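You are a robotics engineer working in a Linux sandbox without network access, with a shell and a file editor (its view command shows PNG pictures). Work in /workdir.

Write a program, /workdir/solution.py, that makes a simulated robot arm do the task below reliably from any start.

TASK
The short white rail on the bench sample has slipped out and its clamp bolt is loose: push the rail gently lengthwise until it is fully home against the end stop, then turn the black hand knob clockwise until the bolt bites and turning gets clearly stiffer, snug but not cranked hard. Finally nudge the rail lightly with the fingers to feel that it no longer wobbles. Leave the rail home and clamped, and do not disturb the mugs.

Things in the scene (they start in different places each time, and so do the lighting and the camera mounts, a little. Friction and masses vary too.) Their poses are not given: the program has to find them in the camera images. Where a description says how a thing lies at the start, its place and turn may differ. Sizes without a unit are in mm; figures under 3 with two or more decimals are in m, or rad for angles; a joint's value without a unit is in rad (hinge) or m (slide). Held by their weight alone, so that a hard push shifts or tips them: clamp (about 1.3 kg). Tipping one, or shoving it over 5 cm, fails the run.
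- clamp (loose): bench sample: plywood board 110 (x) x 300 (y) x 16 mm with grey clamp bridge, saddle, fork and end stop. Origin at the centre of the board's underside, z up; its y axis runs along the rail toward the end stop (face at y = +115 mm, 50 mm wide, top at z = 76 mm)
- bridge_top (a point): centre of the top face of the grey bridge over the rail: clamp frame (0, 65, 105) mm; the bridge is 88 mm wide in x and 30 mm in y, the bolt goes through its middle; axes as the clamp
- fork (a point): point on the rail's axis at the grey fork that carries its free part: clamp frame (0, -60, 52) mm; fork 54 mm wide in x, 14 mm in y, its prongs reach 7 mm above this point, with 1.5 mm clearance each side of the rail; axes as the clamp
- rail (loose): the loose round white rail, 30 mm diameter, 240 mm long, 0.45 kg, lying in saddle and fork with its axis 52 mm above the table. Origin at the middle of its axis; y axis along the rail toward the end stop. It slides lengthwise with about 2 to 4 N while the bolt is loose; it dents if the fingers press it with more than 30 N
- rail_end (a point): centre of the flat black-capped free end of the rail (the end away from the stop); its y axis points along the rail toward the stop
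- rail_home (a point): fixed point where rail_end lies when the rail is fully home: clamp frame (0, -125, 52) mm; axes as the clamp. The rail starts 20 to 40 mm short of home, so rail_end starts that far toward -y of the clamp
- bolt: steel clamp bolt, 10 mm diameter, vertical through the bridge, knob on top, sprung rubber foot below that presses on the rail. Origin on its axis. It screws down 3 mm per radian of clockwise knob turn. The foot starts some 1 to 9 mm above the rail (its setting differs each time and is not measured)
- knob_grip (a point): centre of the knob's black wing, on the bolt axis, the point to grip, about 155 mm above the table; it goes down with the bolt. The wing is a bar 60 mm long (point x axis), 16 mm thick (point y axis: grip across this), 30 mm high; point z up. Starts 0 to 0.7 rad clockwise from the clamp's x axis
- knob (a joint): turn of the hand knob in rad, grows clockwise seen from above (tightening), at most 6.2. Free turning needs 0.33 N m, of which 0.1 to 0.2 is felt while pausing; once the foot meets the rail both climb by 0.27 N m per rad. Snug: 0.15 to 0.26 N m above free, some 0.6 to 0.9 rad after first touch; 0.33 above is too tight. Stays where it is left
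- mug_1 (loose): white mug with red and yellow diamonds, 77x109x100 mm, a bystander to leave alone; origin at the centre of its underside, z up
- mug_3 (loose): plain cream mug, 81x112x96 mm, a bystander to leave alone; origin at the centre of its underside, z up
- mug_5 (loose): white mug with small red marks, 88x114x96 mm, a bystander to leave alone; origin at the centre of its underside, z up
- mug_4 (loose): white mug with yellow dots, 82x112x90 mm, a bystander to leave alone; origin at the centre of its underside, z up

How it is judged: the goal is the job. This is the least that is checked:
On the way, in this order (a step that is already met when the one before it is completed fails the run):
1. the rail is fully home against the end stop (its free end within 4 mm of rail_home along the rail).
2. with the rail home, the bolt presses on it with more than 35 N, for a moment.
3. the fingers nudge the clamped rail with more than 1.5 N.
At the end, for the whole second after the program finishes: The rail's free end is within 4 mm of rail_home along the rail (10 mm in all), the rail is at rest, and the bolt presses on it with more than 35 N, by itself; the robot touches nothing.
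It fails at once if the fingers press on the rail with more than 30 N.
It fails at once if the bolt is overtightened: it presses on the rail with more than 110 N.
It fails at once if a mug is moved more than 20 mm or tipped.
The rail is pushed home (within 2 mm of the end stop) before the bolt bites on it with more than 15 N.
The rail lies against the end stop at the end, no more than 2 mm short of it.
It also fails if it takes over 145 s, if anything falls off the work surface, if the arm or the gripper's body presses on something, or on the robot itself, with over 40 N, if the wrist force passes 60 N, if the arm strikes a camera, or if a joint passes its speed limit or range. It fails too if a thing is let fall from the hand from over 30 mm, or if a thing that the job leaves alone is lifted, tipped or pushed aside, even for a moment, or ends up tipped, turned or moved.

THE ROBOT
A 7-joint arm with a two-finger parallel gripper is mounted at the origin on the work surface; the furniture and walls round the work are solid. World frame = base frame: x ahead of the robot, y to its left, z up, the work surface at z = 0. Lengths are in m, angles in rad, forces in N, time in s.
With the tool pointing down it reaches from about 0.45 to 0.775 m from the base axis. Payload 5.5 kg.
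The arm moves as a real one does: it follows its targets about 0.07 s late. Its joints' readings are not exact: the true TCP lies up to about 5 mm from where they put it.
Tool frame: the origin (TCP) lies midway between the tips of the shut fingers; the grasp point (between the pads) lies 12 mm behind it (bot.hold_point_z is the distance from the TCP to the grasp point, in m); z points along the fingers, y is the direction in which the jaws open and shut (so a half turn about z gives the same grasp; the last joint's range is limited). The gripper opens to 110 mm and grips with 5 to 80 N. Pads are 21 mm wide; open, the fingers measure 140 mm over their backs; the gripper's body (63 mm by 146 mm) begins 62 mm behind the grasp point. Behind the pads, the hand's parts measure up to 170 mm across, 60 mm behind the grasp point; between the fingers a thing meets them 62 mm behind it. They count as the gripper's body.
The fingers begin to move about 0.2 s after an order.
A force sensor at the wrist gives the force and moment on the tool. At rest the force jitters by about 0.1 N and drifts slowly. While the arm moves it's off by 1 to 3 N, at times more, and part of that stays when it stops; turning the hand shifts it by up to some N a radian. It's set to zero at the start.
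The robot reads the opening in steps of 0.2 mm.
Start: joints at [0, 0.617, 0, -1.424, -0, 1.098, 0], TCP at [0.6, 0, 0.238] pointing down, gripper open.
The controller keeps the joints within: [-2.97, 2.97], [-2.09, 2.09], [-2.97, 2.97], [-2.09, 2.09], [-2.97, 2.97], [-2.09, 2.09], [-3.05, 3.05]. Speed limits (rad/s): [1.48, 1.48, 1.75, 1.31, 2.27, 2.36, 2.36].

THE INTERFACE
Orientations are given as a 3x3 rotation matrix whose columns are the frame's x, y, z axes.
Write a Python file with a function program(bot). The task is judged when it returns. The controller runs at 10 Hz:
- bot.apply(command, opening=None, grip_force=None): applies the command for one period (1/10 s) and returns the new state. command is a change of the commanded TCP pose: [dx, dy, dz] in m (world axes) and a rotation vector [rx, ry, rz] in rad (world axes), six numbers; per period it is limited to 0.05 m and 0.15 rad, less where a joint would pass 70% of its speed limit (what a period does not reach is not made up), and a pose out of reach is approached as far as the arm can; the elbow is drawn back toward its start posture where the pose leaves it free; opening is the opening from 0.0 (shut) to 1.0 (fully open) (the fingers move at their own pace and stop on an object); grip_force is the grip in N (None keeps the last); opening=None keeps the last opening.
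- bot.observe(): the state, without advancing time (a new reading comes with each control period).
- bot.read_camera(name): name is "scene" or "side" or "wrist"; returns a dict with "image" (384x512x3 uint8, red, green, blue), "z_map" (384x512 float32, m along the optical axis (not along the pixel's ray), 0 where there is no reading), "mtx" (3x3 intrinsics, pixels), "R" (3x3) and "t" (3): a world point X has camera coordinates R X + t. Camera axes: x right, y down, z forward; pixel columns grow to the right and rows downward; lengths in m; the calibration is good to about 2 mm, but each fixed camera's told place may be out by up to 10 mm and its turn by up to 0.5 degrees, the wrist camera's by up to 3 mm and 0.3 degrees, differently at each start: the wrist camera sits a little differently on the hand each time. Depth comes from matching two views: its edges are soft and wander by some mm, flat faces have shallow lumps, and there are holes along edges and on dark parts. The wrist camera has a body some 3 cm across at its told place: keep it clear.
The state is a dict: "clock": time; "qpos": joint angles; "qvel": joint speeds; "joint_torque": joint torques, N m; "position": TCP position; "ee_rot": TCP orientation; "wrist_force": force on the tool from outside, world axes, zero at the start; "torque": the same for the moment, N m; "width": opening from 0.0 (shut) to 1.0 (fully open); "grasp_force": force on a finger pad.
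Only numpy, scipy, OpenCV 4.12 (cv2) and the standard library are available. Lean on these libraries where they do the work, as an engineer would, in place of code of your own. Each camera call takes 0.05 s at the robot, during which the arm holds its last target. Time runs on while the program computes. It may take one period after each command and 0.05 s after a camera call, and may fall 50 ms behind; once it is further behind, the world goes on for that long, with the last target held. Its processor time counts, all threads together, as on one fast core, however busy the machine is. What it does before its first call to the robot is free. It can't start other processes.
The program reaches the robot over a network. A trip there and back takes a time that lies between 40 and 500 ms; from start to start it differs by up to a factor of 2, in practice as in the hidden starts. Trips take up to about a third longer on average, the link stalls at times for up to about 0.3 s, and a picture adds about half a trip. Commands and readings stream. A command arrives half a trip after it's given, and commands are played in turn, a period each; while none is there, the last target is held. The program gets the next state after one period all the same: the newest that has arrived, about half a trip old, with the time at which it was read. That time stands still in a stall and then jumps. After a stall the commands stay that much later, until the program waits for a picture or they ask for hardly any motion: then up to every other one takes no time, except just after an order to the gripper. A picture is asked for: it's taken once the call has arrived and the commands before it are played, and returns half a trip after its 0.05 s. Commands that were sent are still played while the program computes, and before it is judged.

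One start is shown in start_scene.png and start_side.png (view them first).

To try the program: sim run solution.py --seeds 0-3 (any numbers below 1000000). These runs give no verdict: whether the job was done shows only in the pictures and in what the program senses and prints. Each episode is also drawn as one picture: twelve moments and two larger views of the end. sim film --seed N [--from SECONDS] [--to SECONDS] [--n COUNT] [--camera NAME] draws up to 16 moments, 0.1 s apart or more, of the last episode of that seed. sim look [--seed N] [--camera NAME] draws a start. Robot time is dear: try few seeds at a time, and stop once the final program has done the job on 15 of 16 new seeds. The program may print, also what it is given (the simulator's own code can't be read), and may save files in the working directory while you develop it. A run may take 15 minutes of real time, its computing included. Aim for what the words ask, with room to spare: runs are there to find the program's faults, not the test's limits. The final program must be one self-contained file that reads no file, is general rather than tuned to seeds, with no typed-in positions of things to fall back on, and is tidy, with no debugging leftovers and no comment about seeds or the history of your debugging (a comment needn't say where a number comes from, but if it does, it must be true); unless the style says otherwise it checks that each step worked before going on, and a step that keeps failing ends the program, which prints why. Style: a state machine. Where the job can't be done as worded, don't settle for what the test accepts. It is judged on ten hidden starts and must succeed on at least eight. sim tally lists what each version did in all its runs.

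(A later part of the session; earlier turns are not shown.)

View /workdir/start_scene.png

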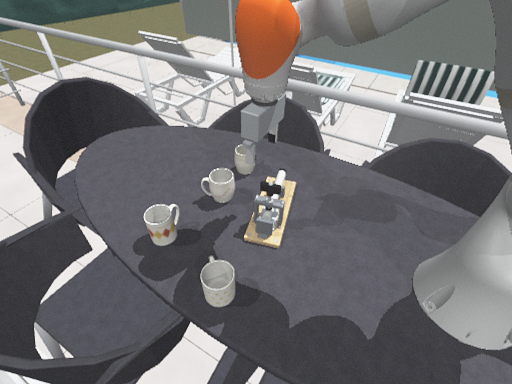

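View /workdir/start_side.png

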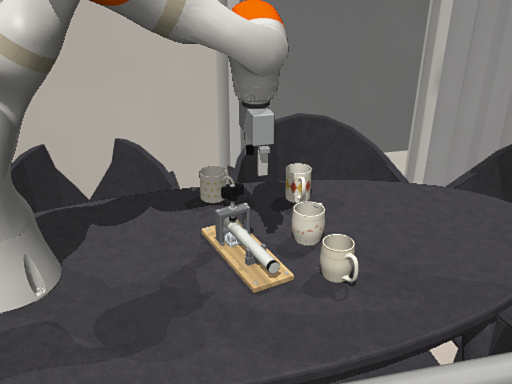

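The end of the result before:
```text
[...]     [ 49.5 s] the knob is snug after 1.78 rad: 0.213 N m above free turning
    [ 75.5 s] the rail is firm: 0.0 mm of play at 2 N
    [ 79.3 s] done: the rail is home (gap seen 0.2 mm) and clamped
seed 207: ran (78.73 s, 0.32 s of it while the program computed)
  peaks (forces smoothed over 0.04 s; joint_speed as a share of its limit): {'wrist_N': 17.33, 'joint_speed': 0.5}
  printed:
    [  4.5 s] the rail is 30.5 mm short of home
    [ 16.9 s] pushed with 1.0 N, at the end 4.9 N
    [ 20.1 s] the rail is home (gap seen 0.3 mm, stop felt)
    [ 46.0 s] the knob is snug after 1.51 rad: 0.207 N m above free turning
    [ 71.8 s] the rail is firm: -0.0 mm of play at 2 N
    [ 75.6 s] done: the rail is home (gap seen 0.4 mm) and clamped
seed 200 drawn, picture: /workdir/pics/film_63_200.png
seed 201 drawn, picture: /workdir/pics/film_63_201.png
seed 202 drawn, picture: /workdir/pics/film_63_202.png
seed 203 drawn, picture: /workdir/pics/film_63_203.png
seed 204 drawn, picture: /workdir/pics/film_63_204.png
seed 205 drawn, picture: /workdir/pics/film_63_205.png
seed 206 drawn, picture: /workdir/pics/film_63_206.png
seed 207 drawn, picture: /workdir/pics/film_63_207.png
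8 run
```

```bash
cd /workdir; sim run solution.py --seeds 208-215; sim tally | tail -20; python - <<'E'
import cv2,glob,numpy as np
fs=sorted(glob.glob('pics/film_*_2[01][0-9].png'),key=lambda f:f[-7:]); print(len(fs))
t=[]
for f in fs:
    im=cv2.imread(f); t.append(np.hstack([cv2.resize(im[:225,:300],(250,188)),cv2.resize(im[450:675,900:],(250,188)),cv2.resize(im[675:,:600],(250,188)),cv2.resize(im[675:,600:],(250,188))]))
cv2.imwrite('v.png',np.hstack([np.vstack(t[:8]),np.vstack(t[8:])]))
E
```

View /workdir/v.png

```bash
cd /workdir; cat solution.py
```

```text
seed 208: ran (85.52 s, 0.37 s of it while the program computed)
  peaks (forces smoothed over 0.04 s; joint_speed as a share of its limit): {'wrist_N': 14.68, 'joint_speed': 0.56}
  printed:
    [  4.4 s] the rail is 24.4 mm short of home
    [ 16.5 s] pushed with 0.8 N, at the end 4.3 N
    [ 19.7 s] the rail is home (gap seen 0.8 mm, stop felt)
    [ 52.9 s] the knob is snug after 3.45 rad: 0.213 N m above free turning
    [ 78.6 s] the rail is firm: 0.0 mm of play at 2 N
    [ 82.4 s] done: the rail is home (gap seen 1.2 mm) and clamped
seed 209: ran (86.95 s, 0.33 s of it while the program computed)
  peaks (forces smoothed over 0.04 s; joint_speed as a share of its limit): {'wrist_N': 15.57, 'joint_speed': 0.47}
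  printed:
    [  4.4 s] the rail is 25.9 mm short of home
    [ 17.6 s] pushed with 1.1 N, at the end 5.6 N
    [ 20.8 s] the rail is home (gap seen 0.4 mm, stop felt)
    [ 53.3 s] the knob is snug after 3.13 rad: 0.216 N m above free turning
    [ 79.7 s] the rail is firm: 0.0 mm of play at 2 N
    [ 83.7 s] done: the rail is home (gap seen 0.9 mm) and clamped
seed 210: ran (80.31 s, 0.32 s of it while the program computed)
  peaks (forces smoothed over 0.04 s; joint_speed as a share of its limit): {'wrist_N': 15.93, 'joint_speed': 0.54}
  printed:
    [  4.3 s] the rail is 28.0 mm short of home
    [ 18.7 s] pushed with 1.5 N, at the end 4.5 N
    [ 21.8 s] the rail is home (gap seen 0.2 mm, stop felt)
    [ 49.1 s] the knob is snug after 2.18 rad: 0.214 N m above free turning
    [ 74.0 s] the rail is firm: 0.3 mm of play at 2 N
    [ 77.7 s] done: the rail is home (gap seen 0.8 mm) and clamped
seed 211: ran (88.42 s, 0.41 s of it while the program computed)
  peaks (forces smoothed over 0.04 s; joint_speed as a share of its limit): {'wrist_N': 14.5, 'joint_speed': 0.54}
  printed:
    [  4.5 s] the rail is 19.7 mm short of home
    [ 17.4 s] pushed with 1.2 N, at the end 5.5 N
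    [ 20.5 s] the rail is home (gap seen 1.1 mm, stop felt)
    [ 53.5 s] the knob is snug after 2.59 rad: 0.215 N m above free turning
    [ 82.0 s] the rail is firm: 0.1 mm of play at 2 N
    [ 85.6 s] done: the rail is home (gap seen 0.0 mm) and clamped
seed 212: ran (88.94 s, 0.31 s of it while the program computed)
  peaks (forces smoothed over 0.04 s; joint_speed as a share of its limit): {'wrist_N': 15.0, 'joint_speed': 0.55}
  printed:
    [  4.2 s] the rail is 36.4 mm short of home
    [ 22.0 s] pushed with 1.2 N, at the end 5.1 N
    [ 25.1 s] the rail is home (gap seen -0.7 mm, stop felt)
    [ 55.5 s] the knob is snug after 2.25 rad: 0.210 N m above free turning
    [ 82.7 s] the rail is firm: 0.3 mm of play at 2 N
    [ 86.3 s] done: the rail is home (gap seen -0.4 mm) and clamped
seed 213: ran (89.1 s, 0.42 s of it while the program computed)
  peaks (forces smoothed over 0.04 s; joint_speed as a share of its limit): {'wrist_N': 16.11, 'joint_speed': 0.57}
  printed:
    [  4.6 s] the rail is 22.8 mm short of home
    [ 18.2 s] pushed with 1.2 N, at the end 4.4 N
    [ 21.4 s] the rail is home (gap seen 0.3 mm, stop felt)
    [ 56.0 s] the knob is snug after 3.65 rad: 0.214 N m above free turning
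    [ 82.2 s] the rail is firm: -0.0 mm of play at 2 N
    [ 85.9 s] done: the rail is home (gap seen 1.0 mm) and clamped
seed 214: ran (85.28 s, 0.33 s of it while the program computed)
  peaks (forces smoothed over 0.04 s; joint_speed as a share of its limit): {'wrist_N': 14.87, 'joint_speed': 0.54}
  printed:
    [  4.4 s] the rail is 23.4 mm short of home
    [ 17.0 s] pushed with 1.2 N, at the end 4.0 N
    [ 20.1 s] the rail is home (gap seen 0.3 mm, stop felt)
    [ 51.1 s] the knob is snug after 2.22 rad: 0.215 N m above free turning
    [ 78.8 s] the rail is firm: 0.2 mm of play at 2 N
    [ 82.5 s] done: the rail is home (gap seen -0.5 mm) and clamped
seed 215: ran (87.08 s, 0.28 s of it while the program computed)
  peaks (forces smoothed over 0.04 s; joint_speed as a share of its limit): {'wrist_N': 16.19, 'joint_speed': 0.54}
  printed:
    [  4.7 s] the rail is 37.8 mm short of home
    [ 20.3 s] pushed with 1.1 N, at the end 4.3 N
    [ 23.5 s] the rail is home (gap seen -0.2 mm, stop felt)
    [ 54.2 s] the knob is snug after 2.70 rad: 0.214 N m above free turning
    [ 80.2 s] the rail is firm: 0.0 mm of play at 2 N
    [ 83.8 s] done: the rail is home (gap seen -0.4 mm) and clamped
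seed 208 drawn, picture: /workdir/pics/film_71_208.png
seed 209 drawn, picture: /workdir/pics/film_71_209.png
seed 210 drawn, picture: /workdir/pics/film_71_210.png
seed 211 drawn, picture: /workdir/pics/film_71_211.png
seed 212 drawn, picture: /workdir/pics/film_71_212.png
seed 213 drawn, picture: /workdir/pics/film_71_213.png
seed 214 drawn, picture: /workdir/pics/film_71_214.png
seed 215 drawn, picture: /workdir/pics/film_71_215.png
8 run
version 1, grab.py: 4 runs, on seeds 0-3; peak wrist force 3 N, highest fall 0 mm, largest shift of a thing to be left alone 0 mm
version 2, grab.py: 2 runs, on seeds 0-1; peak wrist force 3 N, highest fall 0 mm, largest shift of a thing to be left alone 0 mm
version 3, dev.py: 3 runs, on seeds 0-2; peak wrist force 3 N, highest fall 0 mm, largest shift of a thing to be left alone 0 mm
version 4, dev.py: 3 runs, on seeds 0-2; peak wrist force 24 N, highest fall 0 mm, largest shift of a thing to be left alone 0 mm
version 5, dev.py: 4 runs, on seeds 3-6; peak wrist force 17 N, highest fall 0 mm, largest shift of a thing to be left alone 0 mm
version 6, q.py: 36 runs, on seeds 100-135; peak wrist force 0 N, highest fall 0 mm, largest shift of a thing to be left alone 0 mm
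version 7, q.py: 2 runs, on seeds 3-4; peak wrist force 6 N, highest fall 0 mm, largest shift of a thing to be left alone 0 mm
version 8, q.py: 1 runs, on seeds 5; peak wrist force 17 N, highest fall 0 mm, largest shift of a thing to be left alone 0 mm
version 9, solution.py as it stands: 16 runs, on seeds 200-215; peak wrist force 18 N, highest fall 0 mm, largest shift of a thing to be left alone 0 mm
16
```

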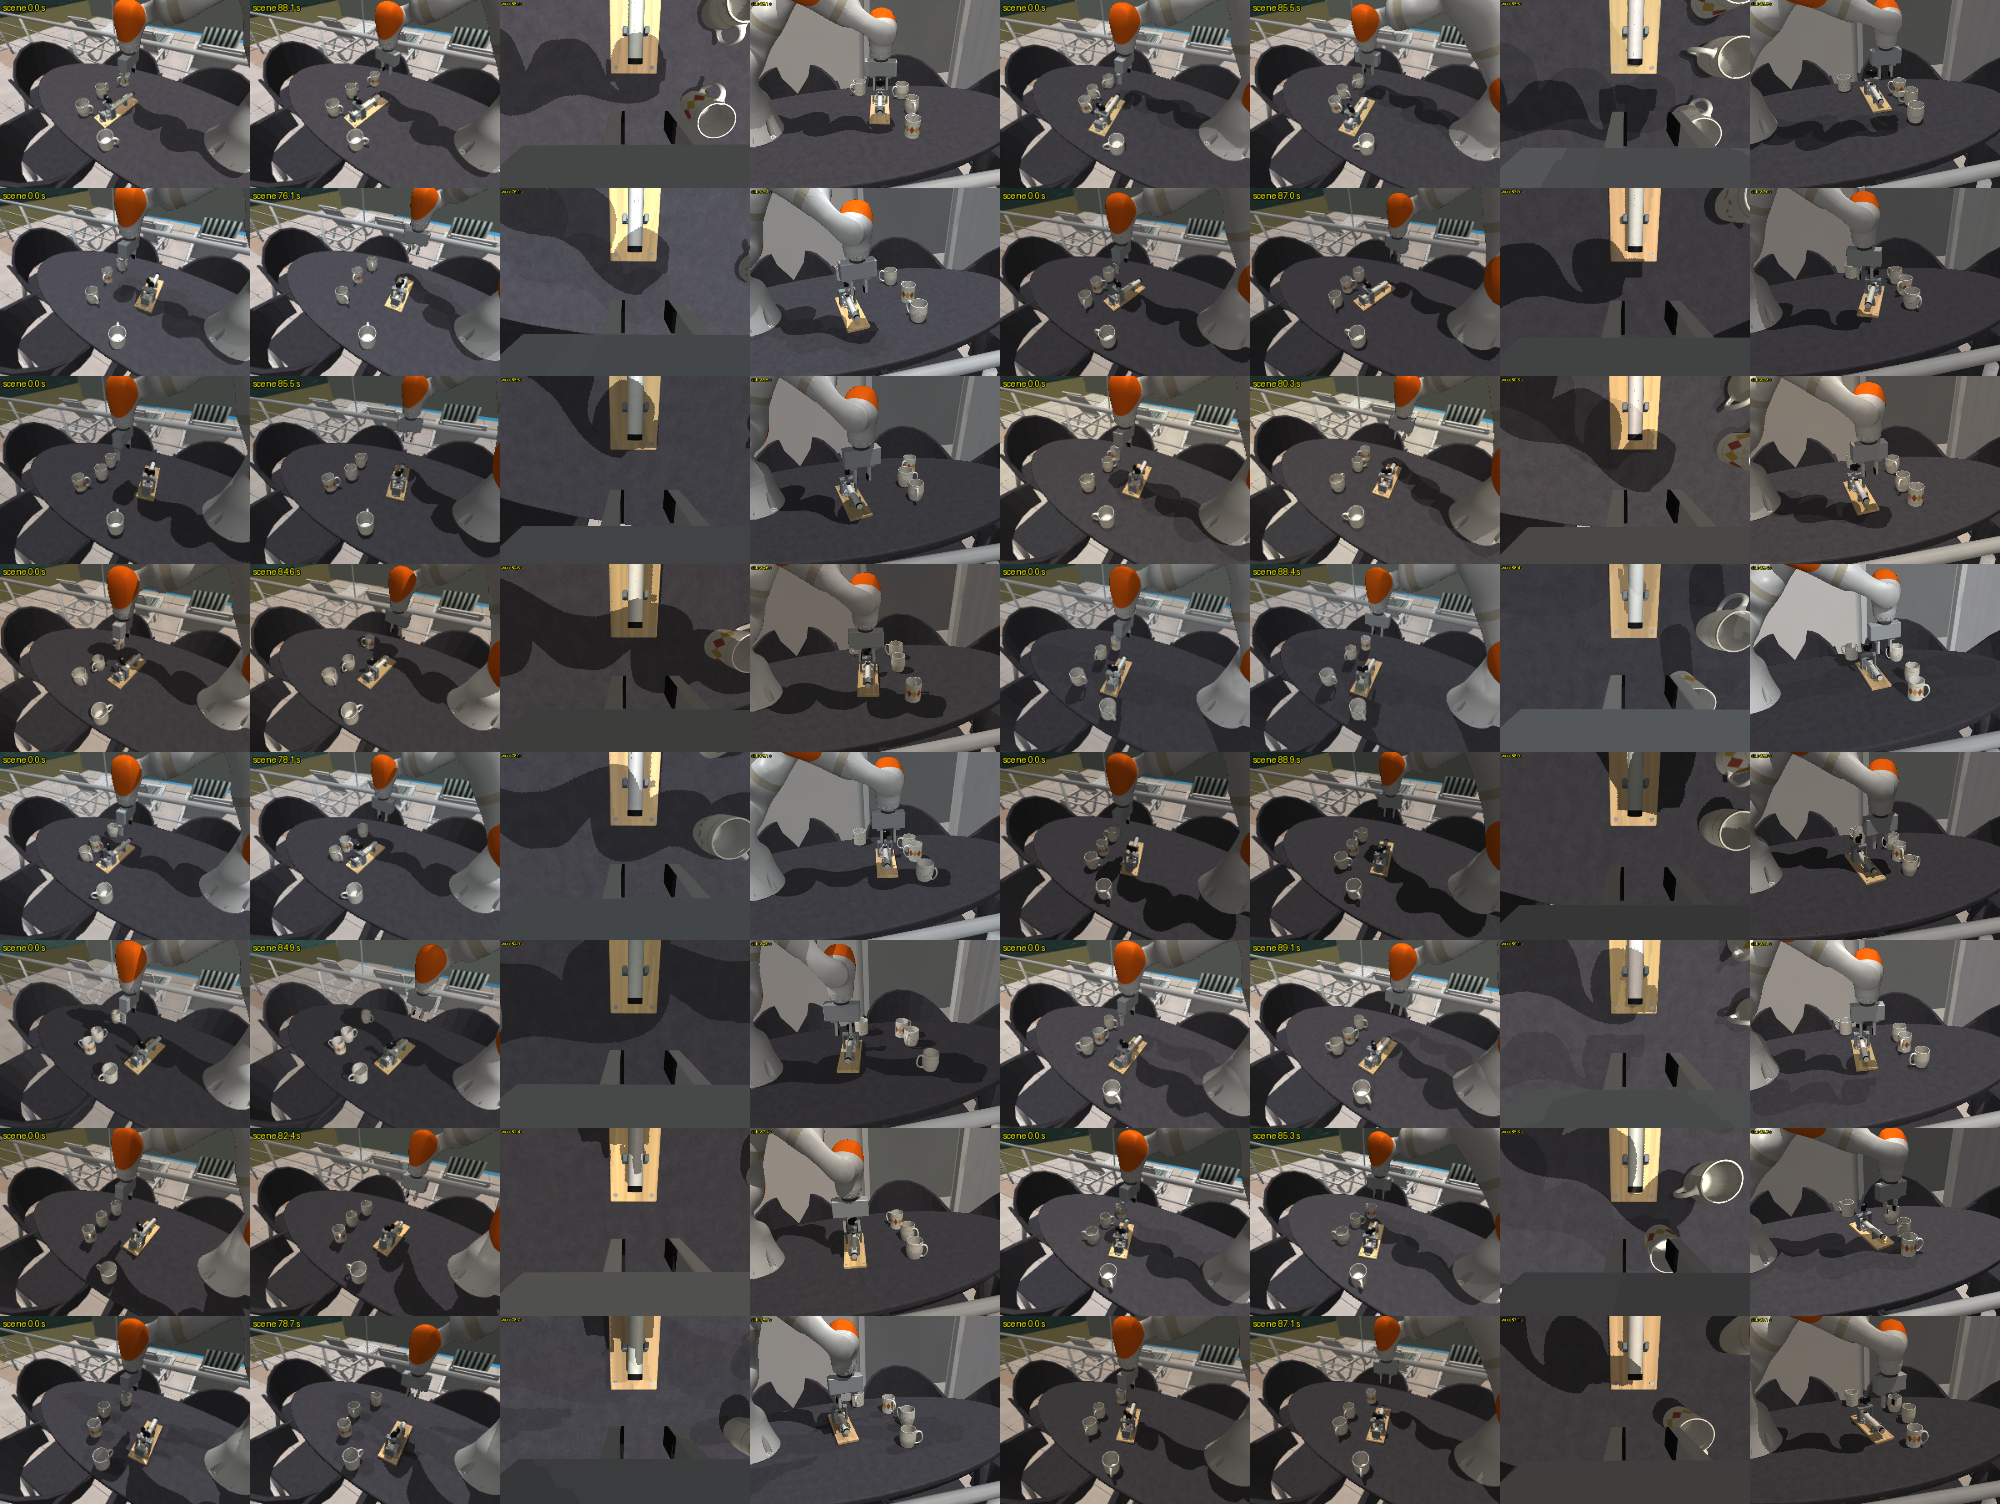

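```text
"""Push the rail home, clamp it with the hand knob, and nudge it to feel that it is firm.

The job is a state machine (class Job): each state does one step, checks it and names
the next state. Units are m, rad, N and s.
"""
from collections import Counter
from dataclasses import dataclass

import cv2
import numpy as np
from scipy.optimize import least_squares
from scipy.spatial.transform import Rotation

# The bench sample, in the clamp frame.
BOARD_HALF = np.array([0.055, 0.150])
BOARD_TOP = 0.016
RAIL_RADIUS = 0.015
RAIL_TOP = 0.067
HOME_Y = -0.125
BOLT_Y = 0.065
CLAMP_TOP = 0.185               # nothing of the sample is higher
WING_HEIGHT = 0.030
HUB_RADIUS = 0.006
BOLT_LEAD = 0.003               # m per rad
FREE_TORQUE = 0.33
TORQUE_SLOPE = 0.27             # N m per rad once the foot is on the rail
BLOCKS = (                      # rough shape: half width, y from, y to, top
    (0.055, -0.150, 0.150, BOARD_TOP),
    (0.015, -0.150, 0.085, 0.064),      # rail
    (0.027, -0.067, -0.053, 0.059),     # fork
    (0.025, 0.115, 0.127, 0.076),       # end stop
    (0.044, 0.050, 0.080, 0.105),       # bridge
    (0.020, 0.055, 0.075, 0.165),       # knob
)

# The robot.
PERIOD = 0.1
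MAX_OPENING = 0.110
FINGER_HALF_WIDTH = 0.0105
WRIST_LIMIT = 2.87              # working range of the last joint
SHOULDER = np.array([0.0, 0.0, 0.36])
HAND_LENGTH = 0.284             # from the wrist's centre to the TCP
MIN_WRIST_REACH = 0.423         # from the shoulder, with the elbow just short of its limit
BUMP_FORCE = 15.0

# The job.
TRAVEL_Z = 0.22                 # fingertips clear the knob and the mugs
HOVER_Z = 0.195                 # fingertips just above the knob
RAIL_WORK_Z = 0.044             # fingertips a little below the rail's axis
LOOK_Y = -0.175                 # puts the wrist camera above the rail's free part
MIN_SLIDING_FORCE = 1.3         # so that meeting the rail is not taken for the stop
STOP_FORCE_RISE = 1.6           # above the sliding force: the rail has met the stop
MAX_PUSH_FORCE = 12.0
HOME_TOLERANCE = 0.0028         # what the camera can tell apart from home
KNOB_GRIP = 70.0
STEADYING_FORCE = 14.0          # down on the knob, so that the board does not spin
YIELD_RATE = 2e-5               # m/s per N: the hand gives way to loads from the knob
SNUG_RISE = 0.205               # N m above free turning
LEAST_SNUG_RISE = 0.175         # snug enough not to need another grip
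MOST_SNUG_RISE = 0.26
MAX_TURN = 4.5
NUDGE_Y = -0.088
NUDGE_OPENING = 0.042
NUDGE_FORCE = 2.0
MAX_PLAY = 0.0012
MAX_TRIES = 3
TIME_LIMIT = 138.0


class Retry(Exception):
    """A step did not work and may be tried again."""


class Abort(Exception):
    """The job cannot go on safely."""


def rot_z(angle):
    return Rotation.from_rotvec([0.0, 0.0, angle]).as_matrix()


def wrap(angle, period=2 * np.pi):
    return (angle + period / 2) % period - period / 2


# ---------------------------------------------------------------- perception

@dataclass
class Clamp:
    """Pose of the clamp frame on the table."""
    x: float
    y: float
    yaw: float
    z: float = 0.0

    def direction(self, x, y, z=0.0):
        return rot_z(self.yaw) @ [x, y, z]

    def point(self, x, y, z):
        return self.direction(x, y, z) + [self.x, self.y, self.z]

    def local_xy(self, points):
        return (points[..., :2] - [self.x, self.y]) @ rot_z(self.yaw)[:2, :2]


class View:
    """A depth picture as world points, with their heights above the table seen in it."""

    def __init__(self, shot):
        self.shot = shot
        depth = np.where(shot["z_map"] > 0, shot["z_map"], np.nan)
        rows, cols = np.indices(depth.shape)
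        pixels = np.dstack([cols, rows, np.ones_like(rows)])
        self.eye = -shot["R"].T @ shot["t"]
        self.rays = pixels @ (np.linalg.inv(shot["mtx"]).T @ shot["R"])
        self.points = self.eye + self.rays * depth[..., None]
        self.plane = self._fit_table()
        self.height = self.points[..., 2] - self.table_z(self.points)

    def _fit_table(self):
        points = self.points[::3, ::3].reshape(-1, 3)
        reach = np.hypot(points[:, 0], points[:, 1])
        points = points[(abs(points[:, 2]) < 0.03) & (reach > 0.25) & (reach < 0.9)]
        if len(points) < 300:
            raise Retry("the table is not in view")
        basis = np.c_[points[:, :2], np.ones(len(points))]
        plane = np.array([0.0, 0.0, np.percentile(points[:, 2], 40)])
        for band in (0.010, 0.005, 0.003):
            flat = abs(basis @ plane - points[:, 2]) < band
            plane = np.linalg.lstsq(basis[flat], points[flat, 2], rcond=None)[0]
        return plane

    def table_z(self, points):
        return points[..., :2] @ self.plane[:2] + self.plane[2]

    def sample(self, points):
        """The picture's brightness at a grid of world points."""
        shot = self.shot
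        pixels = (points @ shot["R"].T + shot["t"]) @ shot["mtx"].T
        grey = np.float32(cv2.cvtColor(shot["image"], cv2.COLOR_RGB2GRAY))
        return cv2.remap(grey, np.float32(pixels[..., :2] / pixels[..., 2:]), None, cv2.INTER_LINEAR)

    def cast(self, height):
        """Where each pixel's ray passes the given height above the table."""
        normal = np.r_[-self.plane[:2], 1.0]
        along = (height + self.plane[2] - self.eye @ normal) / (self.rays @ normal)
        return self.eye + self.rays * along[..., None]


def largest_blob(mask):
    """The largest connected part of a mask, with small depth holes filled."""
    mask = cv2.morphologyEx(mask.astype(np.uint8), cv2.MORPH_CLOSE, np.ones((3, 3), np.uint8))
    contours, _ = cv2.findContours(mask, cv2.RETR_EXTERNAL, cv2.CHAIN_APPROX_NONE)
    blob = np.zeros_like(mask)
    if contours:
        cv2.drawContours(blob, [max(contours, key=cv2.contourArea)], 0, 1, cv2.FILLED)
    return blob > 0


def search_clamp(views):
    """Rough clamp pose: match its shape, turned all ways, to a height map of the table."""
    cell, corner, shape = 0.005, np.array([0.15, -0.55]), (170, 220)
    levels = (0.009, 0.040, 0.085, 0.125)
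    heights = np.full(shape, -np.inf)
    for view in views:
        low = (view.height > -0.02) & (view.height < CLAMP_TOP)
        index = np.floor((view.points[low][:, :2] - corner) / cell).astype(int)
        inside = ((index >= 0) & (index < shape)).all(axis=1)
        np.maximum.at(heights, tuple(index[inside].T), view.height[low][inside])
    layers = np.dstack([np.isfinite(heights) * np.where(heights > z, 1, -1) for z in levels])

    half = 36
    grid = np.dstack(np.mgrid[-half:half + 1, -half:half + 1]) * cell
    best_score, best = 0.0, None
    for yaw in np.radians(np.arange(-180, 180, 6)):
        x, y = np.moveaxis(Clamp(0.0, 0.0, yaw).local_xy(grid), -1, 0)
        model = np.max([top * ((abs(x) <= w) & (y >= y0) & (y <= y1))
                        for w, y0, y1, top in BLOCKS], axis=0)
        around = (abs(x) < BOARD_HALF[0] + 0.02) & (abs(y) < BOARD_HALF[1] + 0.02)
        parts = [(model > z, around & (model <= z)) for z in levels]
        template = np.dstack([solid / solid.sum() - air / air.sum() for solid, air in parts])
        scores = cv2.matchTemplate(np.float32(layers), np.float32(template), cv2.TM_CCORR)
        _, score, _, (col, row) = cv2.minMaxLoc(scores / (2 * len(levels)))
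        if score > best_score:
            best_score = score
            best = Clamp(*(corner + (np.array([row, col]) + half + 0.5) * cell), yaw)
    if best_score < 0.5:
        raise Retry(f"nothing on the table looks like the clamp (match {best_score:.2f})")
    return best


def fit_board(view, guess):
    """Exact clamp pose: fit the board's rectangle to its outline, seen from above."""
    near = (abs(guess.local_xy(view.points)) < BOARD_HALF + 0.03).all(axis=-1)
    blob = largest_blob(near & (view.height > BOARD_TOP / 2) & (view.height < CLAMP_TOP))
    inner = cv2.erode(blob.astype(np.uint8), np.ones((3, 3), np.uint8)) > 0
    outline = view.cast(BOARD_TOP)[blob & ~inner]

    def misfit(pose, points):
        return (abs(Clamp(*pose).local_xy(points)) - BOARD_HALF).max(axis=1)

    pose = [guess.x, guess.y, guess.yaw]
    for gate in (0.025, 0.008, 0.004):
        edge = outline[abs(misfit(pose, outline)) < gate]
        if len(edge) < 250:
            raise Retry("the board's outline is not clear")
        pose = least_squares(misfit, pose, args=(edge,), loss="cauchy", f_scale=gate / 4).x
    return Clamp(*pose, view.table_z(pose[:2]))


def measure_gap(view, clamp):
    """How far the rail's free end is short of home, seen from above that end."""
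    x, y = np.moveaxis(clamp.local_xy(view.cast(RAIL_TOP)), -1, 0)
    strip = (abs(x) < RAIL_RADIUS / 2) & (y > HOME_Y - 0.07) & (y < HOME_Y + 0.05)
    raised = (view.height > (RAIL_TOP + BOARD_TOP) / 2) & (view.height < RAIL_TOP + 0.01)
    rail = largest_blob(strip & raised)
    if rail.sum() < 100:
        raise Retry("the rail's free end is not in view")
    return HOME_Y - np.mean(np.sort(y[rail])[:12])


def way_is_clear(view, clamp, gap):
    """Whether nothing tall stands where the fingers go down behind the rail."""
    x, y = np.moveaxis(clamp.local_xy(view.points), -1, 0)
    lane = (abs(x) < 0.025) & (y > HOME_Y - gap - 0.04) & (y < HOME_Y)
    return np.sum(lane & (view.height > RAIL_TOP + 0.01) & (view.height < 0.12)) < 40


def find_hub(view, guess):
    """Centre of the steel disc on top of the knob: a circle that is brighter inside."""
    cell, half = 0.00025, 72
    offsets = np.dstack(np.mgrid[-half:half + 1, -half:half + 1]) * cell
    patch = view.sample(guess + np.dstack([offsets, np.zeros(offsets.shape[:2])]))
    slope = np.dstack(np.gradient(cv2.GaussianBlur(np.log(patch + 10), (0, 0), 1.5)))
    slope /= np.linalg.norm(slope, axis=-1, keepdims=True) + 0.02
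    kernel = offsets[half - 30:half + 31, half - 30:half + 31]
    radius = np.linalg.norm(kernel, axis=-1, keepdims=True) + 1e-9
    ring = np.exp(-((radius - HUB_RADIUS) / 0.0005) ** 2)
    inward = -kernel / radius * ring / ring.sum()
    scores = cv2.matchTemplate(np.float32(slope), np.float32(inward), cv2.TM_CCORR)
    _, score, _, (col, row) = cv2.minMaxLoc(scores)
    if score < 0.35:
        raise Retry("the knob's hub is not clear")
    return guess + np.r_[offsets[row + 30, col + 30], 0.0]


def measure_wing(view, clamp):
    """Centre of the top of the knob's wing, and the yaw of its long side."""
    off_axis = np.linalg.norm(clamp.local_xy(view.points) - [0.0, BOLT_Y], axis=-1)
    knob = (off_axis < 0.040) & (view.height > 0.125) & (view.height < CLAMP_TOP)
    if knob.sum() < 200:
        raise Retry("the knob is not in view")
    top = np.percentile(view.height[knob], 80)
    face = view.points[knob & (abs(view.height - top) < 0.004)]
    guess = np.r_[clamp.point(0.0, BOLT_Y, 0.0)[:2], np.percentile(view.points[knob][:, 2], 95)]
    centre = find_hub(view, guess)
    _, spread, axes = np.linalg.svd(face[:, :2] - centre[:2], full_matrices=False)
    if spread[0] < 2 * spread[1]:
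        raise Retry("the wing's direction is not clear")
    return centre, np.arctan2(axes[0, 1], axes[0, 0])


# ---------------------------------------------------------------- motion

class Arm:
    """Keeps the commanded pose of the downward-pointing tool: a position and a yaw.

    At yaw 0 the jaws open along world y and the wrist camera is on the +x side.
    """

    def __init__(self, bot):
        self.bot = bot
        self.state = bot.observe()
        self.position = self.state["position"].copy()
        self.rotation = self.state["ee_rot"].copy()
        self.yaw = np.arctan2(-self.rotation[0, 1], self.rotation[1, 1])
        self.deadline = TIME_LIMIT

    @property
    def force(self):
        return self.state["wrist_force"]

    @property
    def opening(self):
        return self.state["width"] * MAX_OPENING

    def lag(self):
        """The rotation from the last reading to the commanded orientation."""
        return Rotation.from_matrix(self.rotation @ self.state["ee_rot"].T).as_rotvec()

    def yaw_for_wrist(self, angle):
        """The yaw that puts the last joint at the given angle once the elbow is at rest."""
        return np.arctan2(self.position[1], self.position[0]) - angle

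    def lean(self):
        """Close to the base, tip the hand so that the elbow need not fold past its limit."""
        reach = np.linalg.norm(self.position + [0.0, 0.0, HAND_LENGTH] - SHOULDER)
        axis = np.cross([0.0, 0.0, 1.0], self.position)
        angle = max(MIN_WRIST_REACH - reach, 0.0) / HAND_LENGTH
        return Rotation.from_rotvec(angle * axis / np.linalg.norm(axis)).as_matrix()

    def step(self, shift=(0.0, 0.0, 0.0), turn=0.0, **gripper):
        self.position = self.position + shift
        self.yaw += turn
        rotation = self.lean() @ rot_z(self.yaw) @ np.diag([-1.0, 1.0, -1.0])
        change = Rotation.from_matrix(rotation @ self.rotation.T).as_rotvec()
        self.rotation = rotation
        self.state = self.bot.apply(np.r_[shift, change], **gripper)
        if self.state["clock"] > self.deadline:
            raise Abort("out of time")

    def jaws(self, opening, force=None):
        self.step(opening=opening / MAX_OPENING, grip_force=force)

    def wait_for_jaws(self, low, high):
        """Whether the jaws come to rest at an opening between low and high."""
        for _ in range(35):
            before, clock = self.opening, self.state["clock"]
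            self.step()
            still = self.state["clock"] > clock and abs(self.opening - before) < 0.0003
            if still and low < self.opening < high:
                return True
        return False

    def move(self, position, yaw=None, speed=0.15, settle=True):
        """A smooth straight move that stops on an unexpected contact."""
        shift = position - self.position
        turn = 0.0 if yaw is None else yaw - self.yaw
        duration = 1.5 * max(np.linalg.norm(shift) / speed, abs(turn) / 1.3)
        phase = np.linspace(0.0, 1.0, int(duration / PERIOD) + 4)
        for share in np.diff(phase ** 2 * (3 - 2 * phase)):
            self.step(share * shift, share * turn)
            if np.linalg.norm(self.force) > BUMP_FORCE:
                raise Retry("the hand bumped into something")
        if settle:
            self.settle()

    def settle(self):
        """Wait until the readings show the arm at its commanded pose."""
        for _ in range(25):
            self.step()
            error = np.linalg.norm(self.position - self.state["position"])
            if error < 0.0005 and np.linalg.norm(self.lag()) < 0.004:
                return
        self.position = self.state["position"].copy()
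        self.yaw -= self.lag()[2]
        self.rotation = self.state["ee_rot"].copy()
        raise Retry("the arm did not reach its target")

    def rise(self, z=TRAVEL_Z):
        if self.position[2] < z - 0.001:
            self.move(np.r_[self.position[:2], z], settle=False)

    def mean(self, key, periods=5):
        """Hold still and average a reading."""
        readings = []
        for _ in range(periods):
            self.step()
            readings.append(self.state[key])
        return np.mean(readings, axis=0)

    def look(self, camera="wrist"):
        return View(self.bot.read_camera(camera))


# ---------------------------------------------------------------- the job

class Job:
    """Each state is a method that returns the next state, or None when the job is done."""

    def __init__(self, bot):
        self.arm = Arm(bot)
        self.grasp_depth = bot.hold_point_z
        self.clamp = None
        self.gap = None             # how far the rail is short of home
        self.stop_felt = False
        self.wing_top = None
        self.wing_yaw = None
        self.zero_force = None      # wrist readings just before gripping the knob
        self.zero_torque = None
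        self.turned = 0.0           # clockwise turn given to the knob so far
        self.free_torques = []      # readings from before the foot can have met the rail

    def run(self):
        resume_from = {
            self.find_rail: self.find_clamp,
            self.push_rail: self.find_rail,
            self.check_home: self.find_rail,
            self.grip_knob: self.find_knob,
            self.turn_knob: self.find_knob,
        }
        state, failures = self.find_clamp, Counter()
        while state is not None:
            try:
                state = state()
            except Retry as fault:
                failures[state] += 1
                if failures[state] == MAX_TRIES:
                    raise Abort(f"{state.__name__} keeps failing: {fault}") from fault
                self.report(f"{state.__name__} failed: {fault}")
                self.withdraw()
                state = resume_from.get(state, state)

    def report(self, text):
        print(f"[{self.arm.state['clock']:5.1f} s] {text}")

    def withdraw(self):
        """Let go of whatever is held and lift the hand clear."""
        arm = self.arm
        if arm.opening > 0.005:
            arm.jaws(0.05)
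            arm.wait_for_jaws(0.035, 0.055)
        while arm.position[2] < TRAVEL_Z:
            arm.step([0.0, 0.0, 0.006])

    def look_at_rail(self):
        """Measure the clamp's pose and the rail's gap from above the free end.

        This leaves the jaws across the rail and the wrist camera toward the end stop.
        """
        arm = self.arm
        arm.rise()
        arm.move(self.clamp.point(0.0, LOOK_Y, TRAVEL_Z), wrap(self.clamp.yaw + np.pi / 2))
        gaps = []
        for _ in range(2):
            view = arm.look()
            self.clamp = fit_board(view, self.clamp)
            gaps.append(measure_gap(view, self.clamp))
        self.gap = np.mean(gaps)
        return view

    def yield_to_knob(self):
        """One period's shift that eases side loads and keeps up the steadying force."""
        load = self.arm.force - self.zero_force
        if np.linalg.norm(load) > STEADYING_FORCE + 2 * BUMP_FORCE:
            raise Retry("the knob binds in the hand")
        return YIELD_RATE * PERIOD * (load - [0.0, 0.0, STEADYING_FORCE])

    def knob_torque(self):
        """The torque that turns the bolt, including what pressing on the screw adds."""
        pressing = self.arm.force[2] - self.zero_force[2]
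        return self.arm.state["torque"][2] - self.zero_torque[2] + BOLT_LEAD * pressing

    def free_torque(self):
        if len(self.free_torques) < 4:
            return FREE_TORQUE
        return np.clip(np.median(self.free_torques), FREE_TORQUE - 0.03, FREE_TORQUE + 0.03)

    def press_sideways(self, across, centre):
        """Lean one finger on the rail and come back; returns how far the hand went."""
        arm = self.arm
        zero = arm.mean("wrist_force")
        clearance = arm.opening / 2 - RAIL_RADIUS
        forces, places = [], []
        while (travel := (arm.position - centre) @ across) < clearance + 0.007:
            arm.step(across * PERIOD * (0.003 if travel < clearance - 0.004 else 0.001))
            forces.append((zero - arm.force) @ across)
            places.append((arm.state["position"] - centre) @ across)
            if len(forces) >= 3 and np.median(forces[-3:]) > NUDGE_FORCE:
                arm.move(centre, speed=0.02)
                return places[-2]
        arm.move(centre, speed=0.02)
        raise Retry(f"the rail gave way to a nudge of {np.median(forces[-5:]):.1f} N")

    # States

    def find_clamp(self):
        self.clamp = search_clamp([self.arm.look("scene"), self.arm.look("side")])
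        return self.find_rail

    def find_rail(self):
        self.arm.jaws(0.0, 20.0)
        view = self.look_at_rail()
        if not way_is_clear(view, self.clamp, self.gap):
            raise Retry("something stands behind the rail's free end")
        self.report(f"the rail is {self.gap * 1e3:.1f} mm short of home")
        return self.push_rail

    def push_rail(self):
        """Push the free end with the side of the shut fingers until the stop is felt."""
        arm, clamp = self.arm, self.clamp
        along = clamp.direction(0.0, 1.0)
        goal_y = HOME_Y - FINGER_HALF_WIDTH
        start_y = goal_y - max(self.gap, 0.0) - 0.012
        arm.move(clamp.point(0.0, start_y, RAIL_TOP + 0.02), settle=False)
        arm.move(clamp.point(0.0, start_y, RAIL_WORK_Z), speed=0.06)
        zero = arm.mean("wrist_force")
        forces, self.stop_felt = [], False
        while not self.stop_felt and (to_go := goal_y - clamp.local_xy(arm.position)[1]) > -0.005:
            arm.step(along * PERIOD * np.interp(to_go, [0.005, 0.010], [0.0012, 0.007]))
            forces.append((zero - arm.force) @ along)
            if forces[-1] > MAX_PUSH_FORCE:
                break
            if to_go < 0.007 and len(forces) > 8:
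                sliding = max(np.median(forces[-18:-3]), MIN_SLIDING_FORCE)
                self.stop_felt = min(forces[-2:]) > sliding + STOP_FORCE_RISE
        arm.move(arm.position - 0.010 * along, speed=0.04, settle=False)
        self.report(f"pushed with {np.median(forces):.1f} N, at the end {forces[-1]:.1f} N")
        return self.check_home

    def check_home(self):
        self.look_at_rail()
        if self.gap > (HOME_TOLERANCE if self.stop_felt else HOME_TOLERANCE / 2):
            raise Retry(f"the rail is still {self.gap * 1e3:.1f} mm short of home")
        self.report(f"the rail is home (gap seen {self.gap * 1e3:.1f} mm, "
                    f"stop {'felt' if self.stop_felt else 'not felt'})")
        return self.find_knob

    def find_knob(self):
        """Look at the wing from opposite sides, so that the camera's mounting error cancels."""
        arm = self.arm
        arm.jaws(0.09)
        above = self.clamp.point(0.0, BOLT_Y, HOVER_Z)
        yaw = np.arctan2(above[1], above[0]) + WRIST_LIMIT - np.pi
        arm.move(np.r_[above[:2], TRAVEL_Z], yaw, settle=False)
        arm.move(above)
        top_a, yaw_a = measure_wing(arm.look(), self.clamp)
        arm.move(above, yaw + np.pi)
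        top_b, yaw_b = measure_wing(arm.look(), self.clamp)
        mismatch = wrap(yaw_b - yaw_a, np.pi)
        if np.linalg.norm(top_a - top_b) > 0.014 or abs(mismatch) > 0.15:
            raise Retry("the two views of the knob disagree")
        self.wing_top = (top_a + top_b) / 2
        self.wing_yaw = yaw_a + mismatch / 2
        return self.grip_knob

    def grip_knob(self):
        """Grip across the wing, with the wrist wound back as far as it will go."""
        arm = self.arm
        wound_back = arm.yaw_for_wrist(-WRIST_LIMIT)
        arm.jaws(0.04)
        arm.move(np.r_[self.wing_top[:2], arm.position[2]],
                 wound_back - (wound_back - self.wing_yaw) % np.pi, settle=False)
        arm.move(self.wing_top - [0.0, 0.0, WING_HEIGHT / 2 + self.grasp_depth - 0.002], speed=0.06)
        self.zero_force = arm.mean("wrist_force")
        self.zero_torque = arm.mean("torque", 2)
        arm.jaws(0.0, 10.0)
        if not arm.wait_for_jaws(0.012, 0.021):
            raise Retry(f"the jaws did not close on the wing ({arm.opening * 1e3:.0f} mm)")
        arm.jaws(0.0, KNOB_GRIP)
        for _ in range(18):
            arm.step(self.yield_to_knob())
        return self.turn_knob

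    def turn_knob(self):
        """Turn clockwise, following the screw down, until the torque says snug."""
        arm = self.arm
        start_yaw, torques, rise, stiff_turn = arm.yaw, [], 0.0, 0.0
        while True:
            # Turning that is already ordered but not yet in the readings still adds torque.
            ahead = -arm.lag()[2]
            wrist_at_end = arm.yaw < arm.yaw_for_wrist(WRIST_LIMIT)
            wanted = LEAST_SNUG_RISE if wrist_at_end else SNUG_RISE
            if rise + TORQUE_SLOPE * ahead >= wanted and rise > wanted / 2:
                break
            if stiff_turn > 1.0 or self.turned > MAX_TURN:
                raise Abort(f"the knob does not get snug ({rise:.2f} N m above free turning)")
            if wrist_at_end:
                self.report(f"the wrist is at its end after {self.turned:.2f} rad: gripping again")
                self.withdraw()
                return self.find_knob
            if not 0.012 < arm.opening < 0.021:
                raise Retry("the wing slipped in the jaws")

            biting = rise > 0.05
            turn = PERIOD * (0.15 if biting else 0.25)
            arm.step(self.yield_to_knob() - [0.0, 0.0, BOLT_LEAD * turn], -turn)
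            self.turned += turn
            stiff_turn += turn * biting
            torques.append(self.knob_torque())
            felt_turn = start_yaw - arm.yaw + arm.lag()[2]
            if felt_turn > 0.08 and self.turned + arm.lag()[2] < 0.3:
                self.free_torques.append(torques[-1])
            rise = np.median(torques[-3:]) - self.free_torque()

        for _ in range(8):
            arm.step(self.yield_to_knob())
            torques.append(self.knob_torque())
        rise = np.sort(torques[-10:])[-2] - self.free_torque()
        if rise < LEAST_SNUG_RISE - 0.025:
            raise Retry(f"the knob is only {rise:.3f} N m above free turning")
        self.report(f"the knob is {'snug' if rise < MOST_SNUG_RISE else 'tighter than snug'} "
                    f"after {self.turned:.2f} rad: {rise:.3f} N m above free turning")
        self.withdraw()
        return self.nudge_rail

    def nudge_rail(self):
        """Straddle the rail and press it lightly from each side to measure its play."""
        arm = self.arm
        arm.jaws(NUDGE_OPENING, 20.0)
        self.look_at_rail()
        centre = self.clamp.point(0.0, NUDGE_Y, RAIL_WORK_Z)
        arm.move(self.clamp.point(0.0, NUDGE_Y, RAIL_TOP + 0.02), settle=False)
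        arm.move(centre, speed=0.06)
        span = sum(self.press_sideways(self.clamp.direction(side, 0.0), centre) for side in (1, -1))
        play = span - (arm.opening - 2 * RAIL_RADIUS)
        if play > MAX_PLAY:
            raise Retry(f"the rail wobbles by {play * 1e3:.1f} mm")
        self.report(f"the rail is firm: {play * 1e3:.1f} mm of play at {NUDGE_FORCE:.0f} N")
        return self.check_result

    def check_result(self):
        self.look_at_rail()
        if self.gap > HOME_TOLERANCE:
            raise Retry(f"the clamped rail is {self.gap * 1e3:.1f} mm short of home")
        self.report(f"done: the rail is home (gap seen {self.gap * 1e3:.1f} mm) and clamped")
        return None


def program(bot):
    job = Job(bot)
    try:
        job.run()
    except Abort as fault:
        job.report(f"stopped: {fault}")
        job.arm.deadline = np.inf
        job.withdraw()
```

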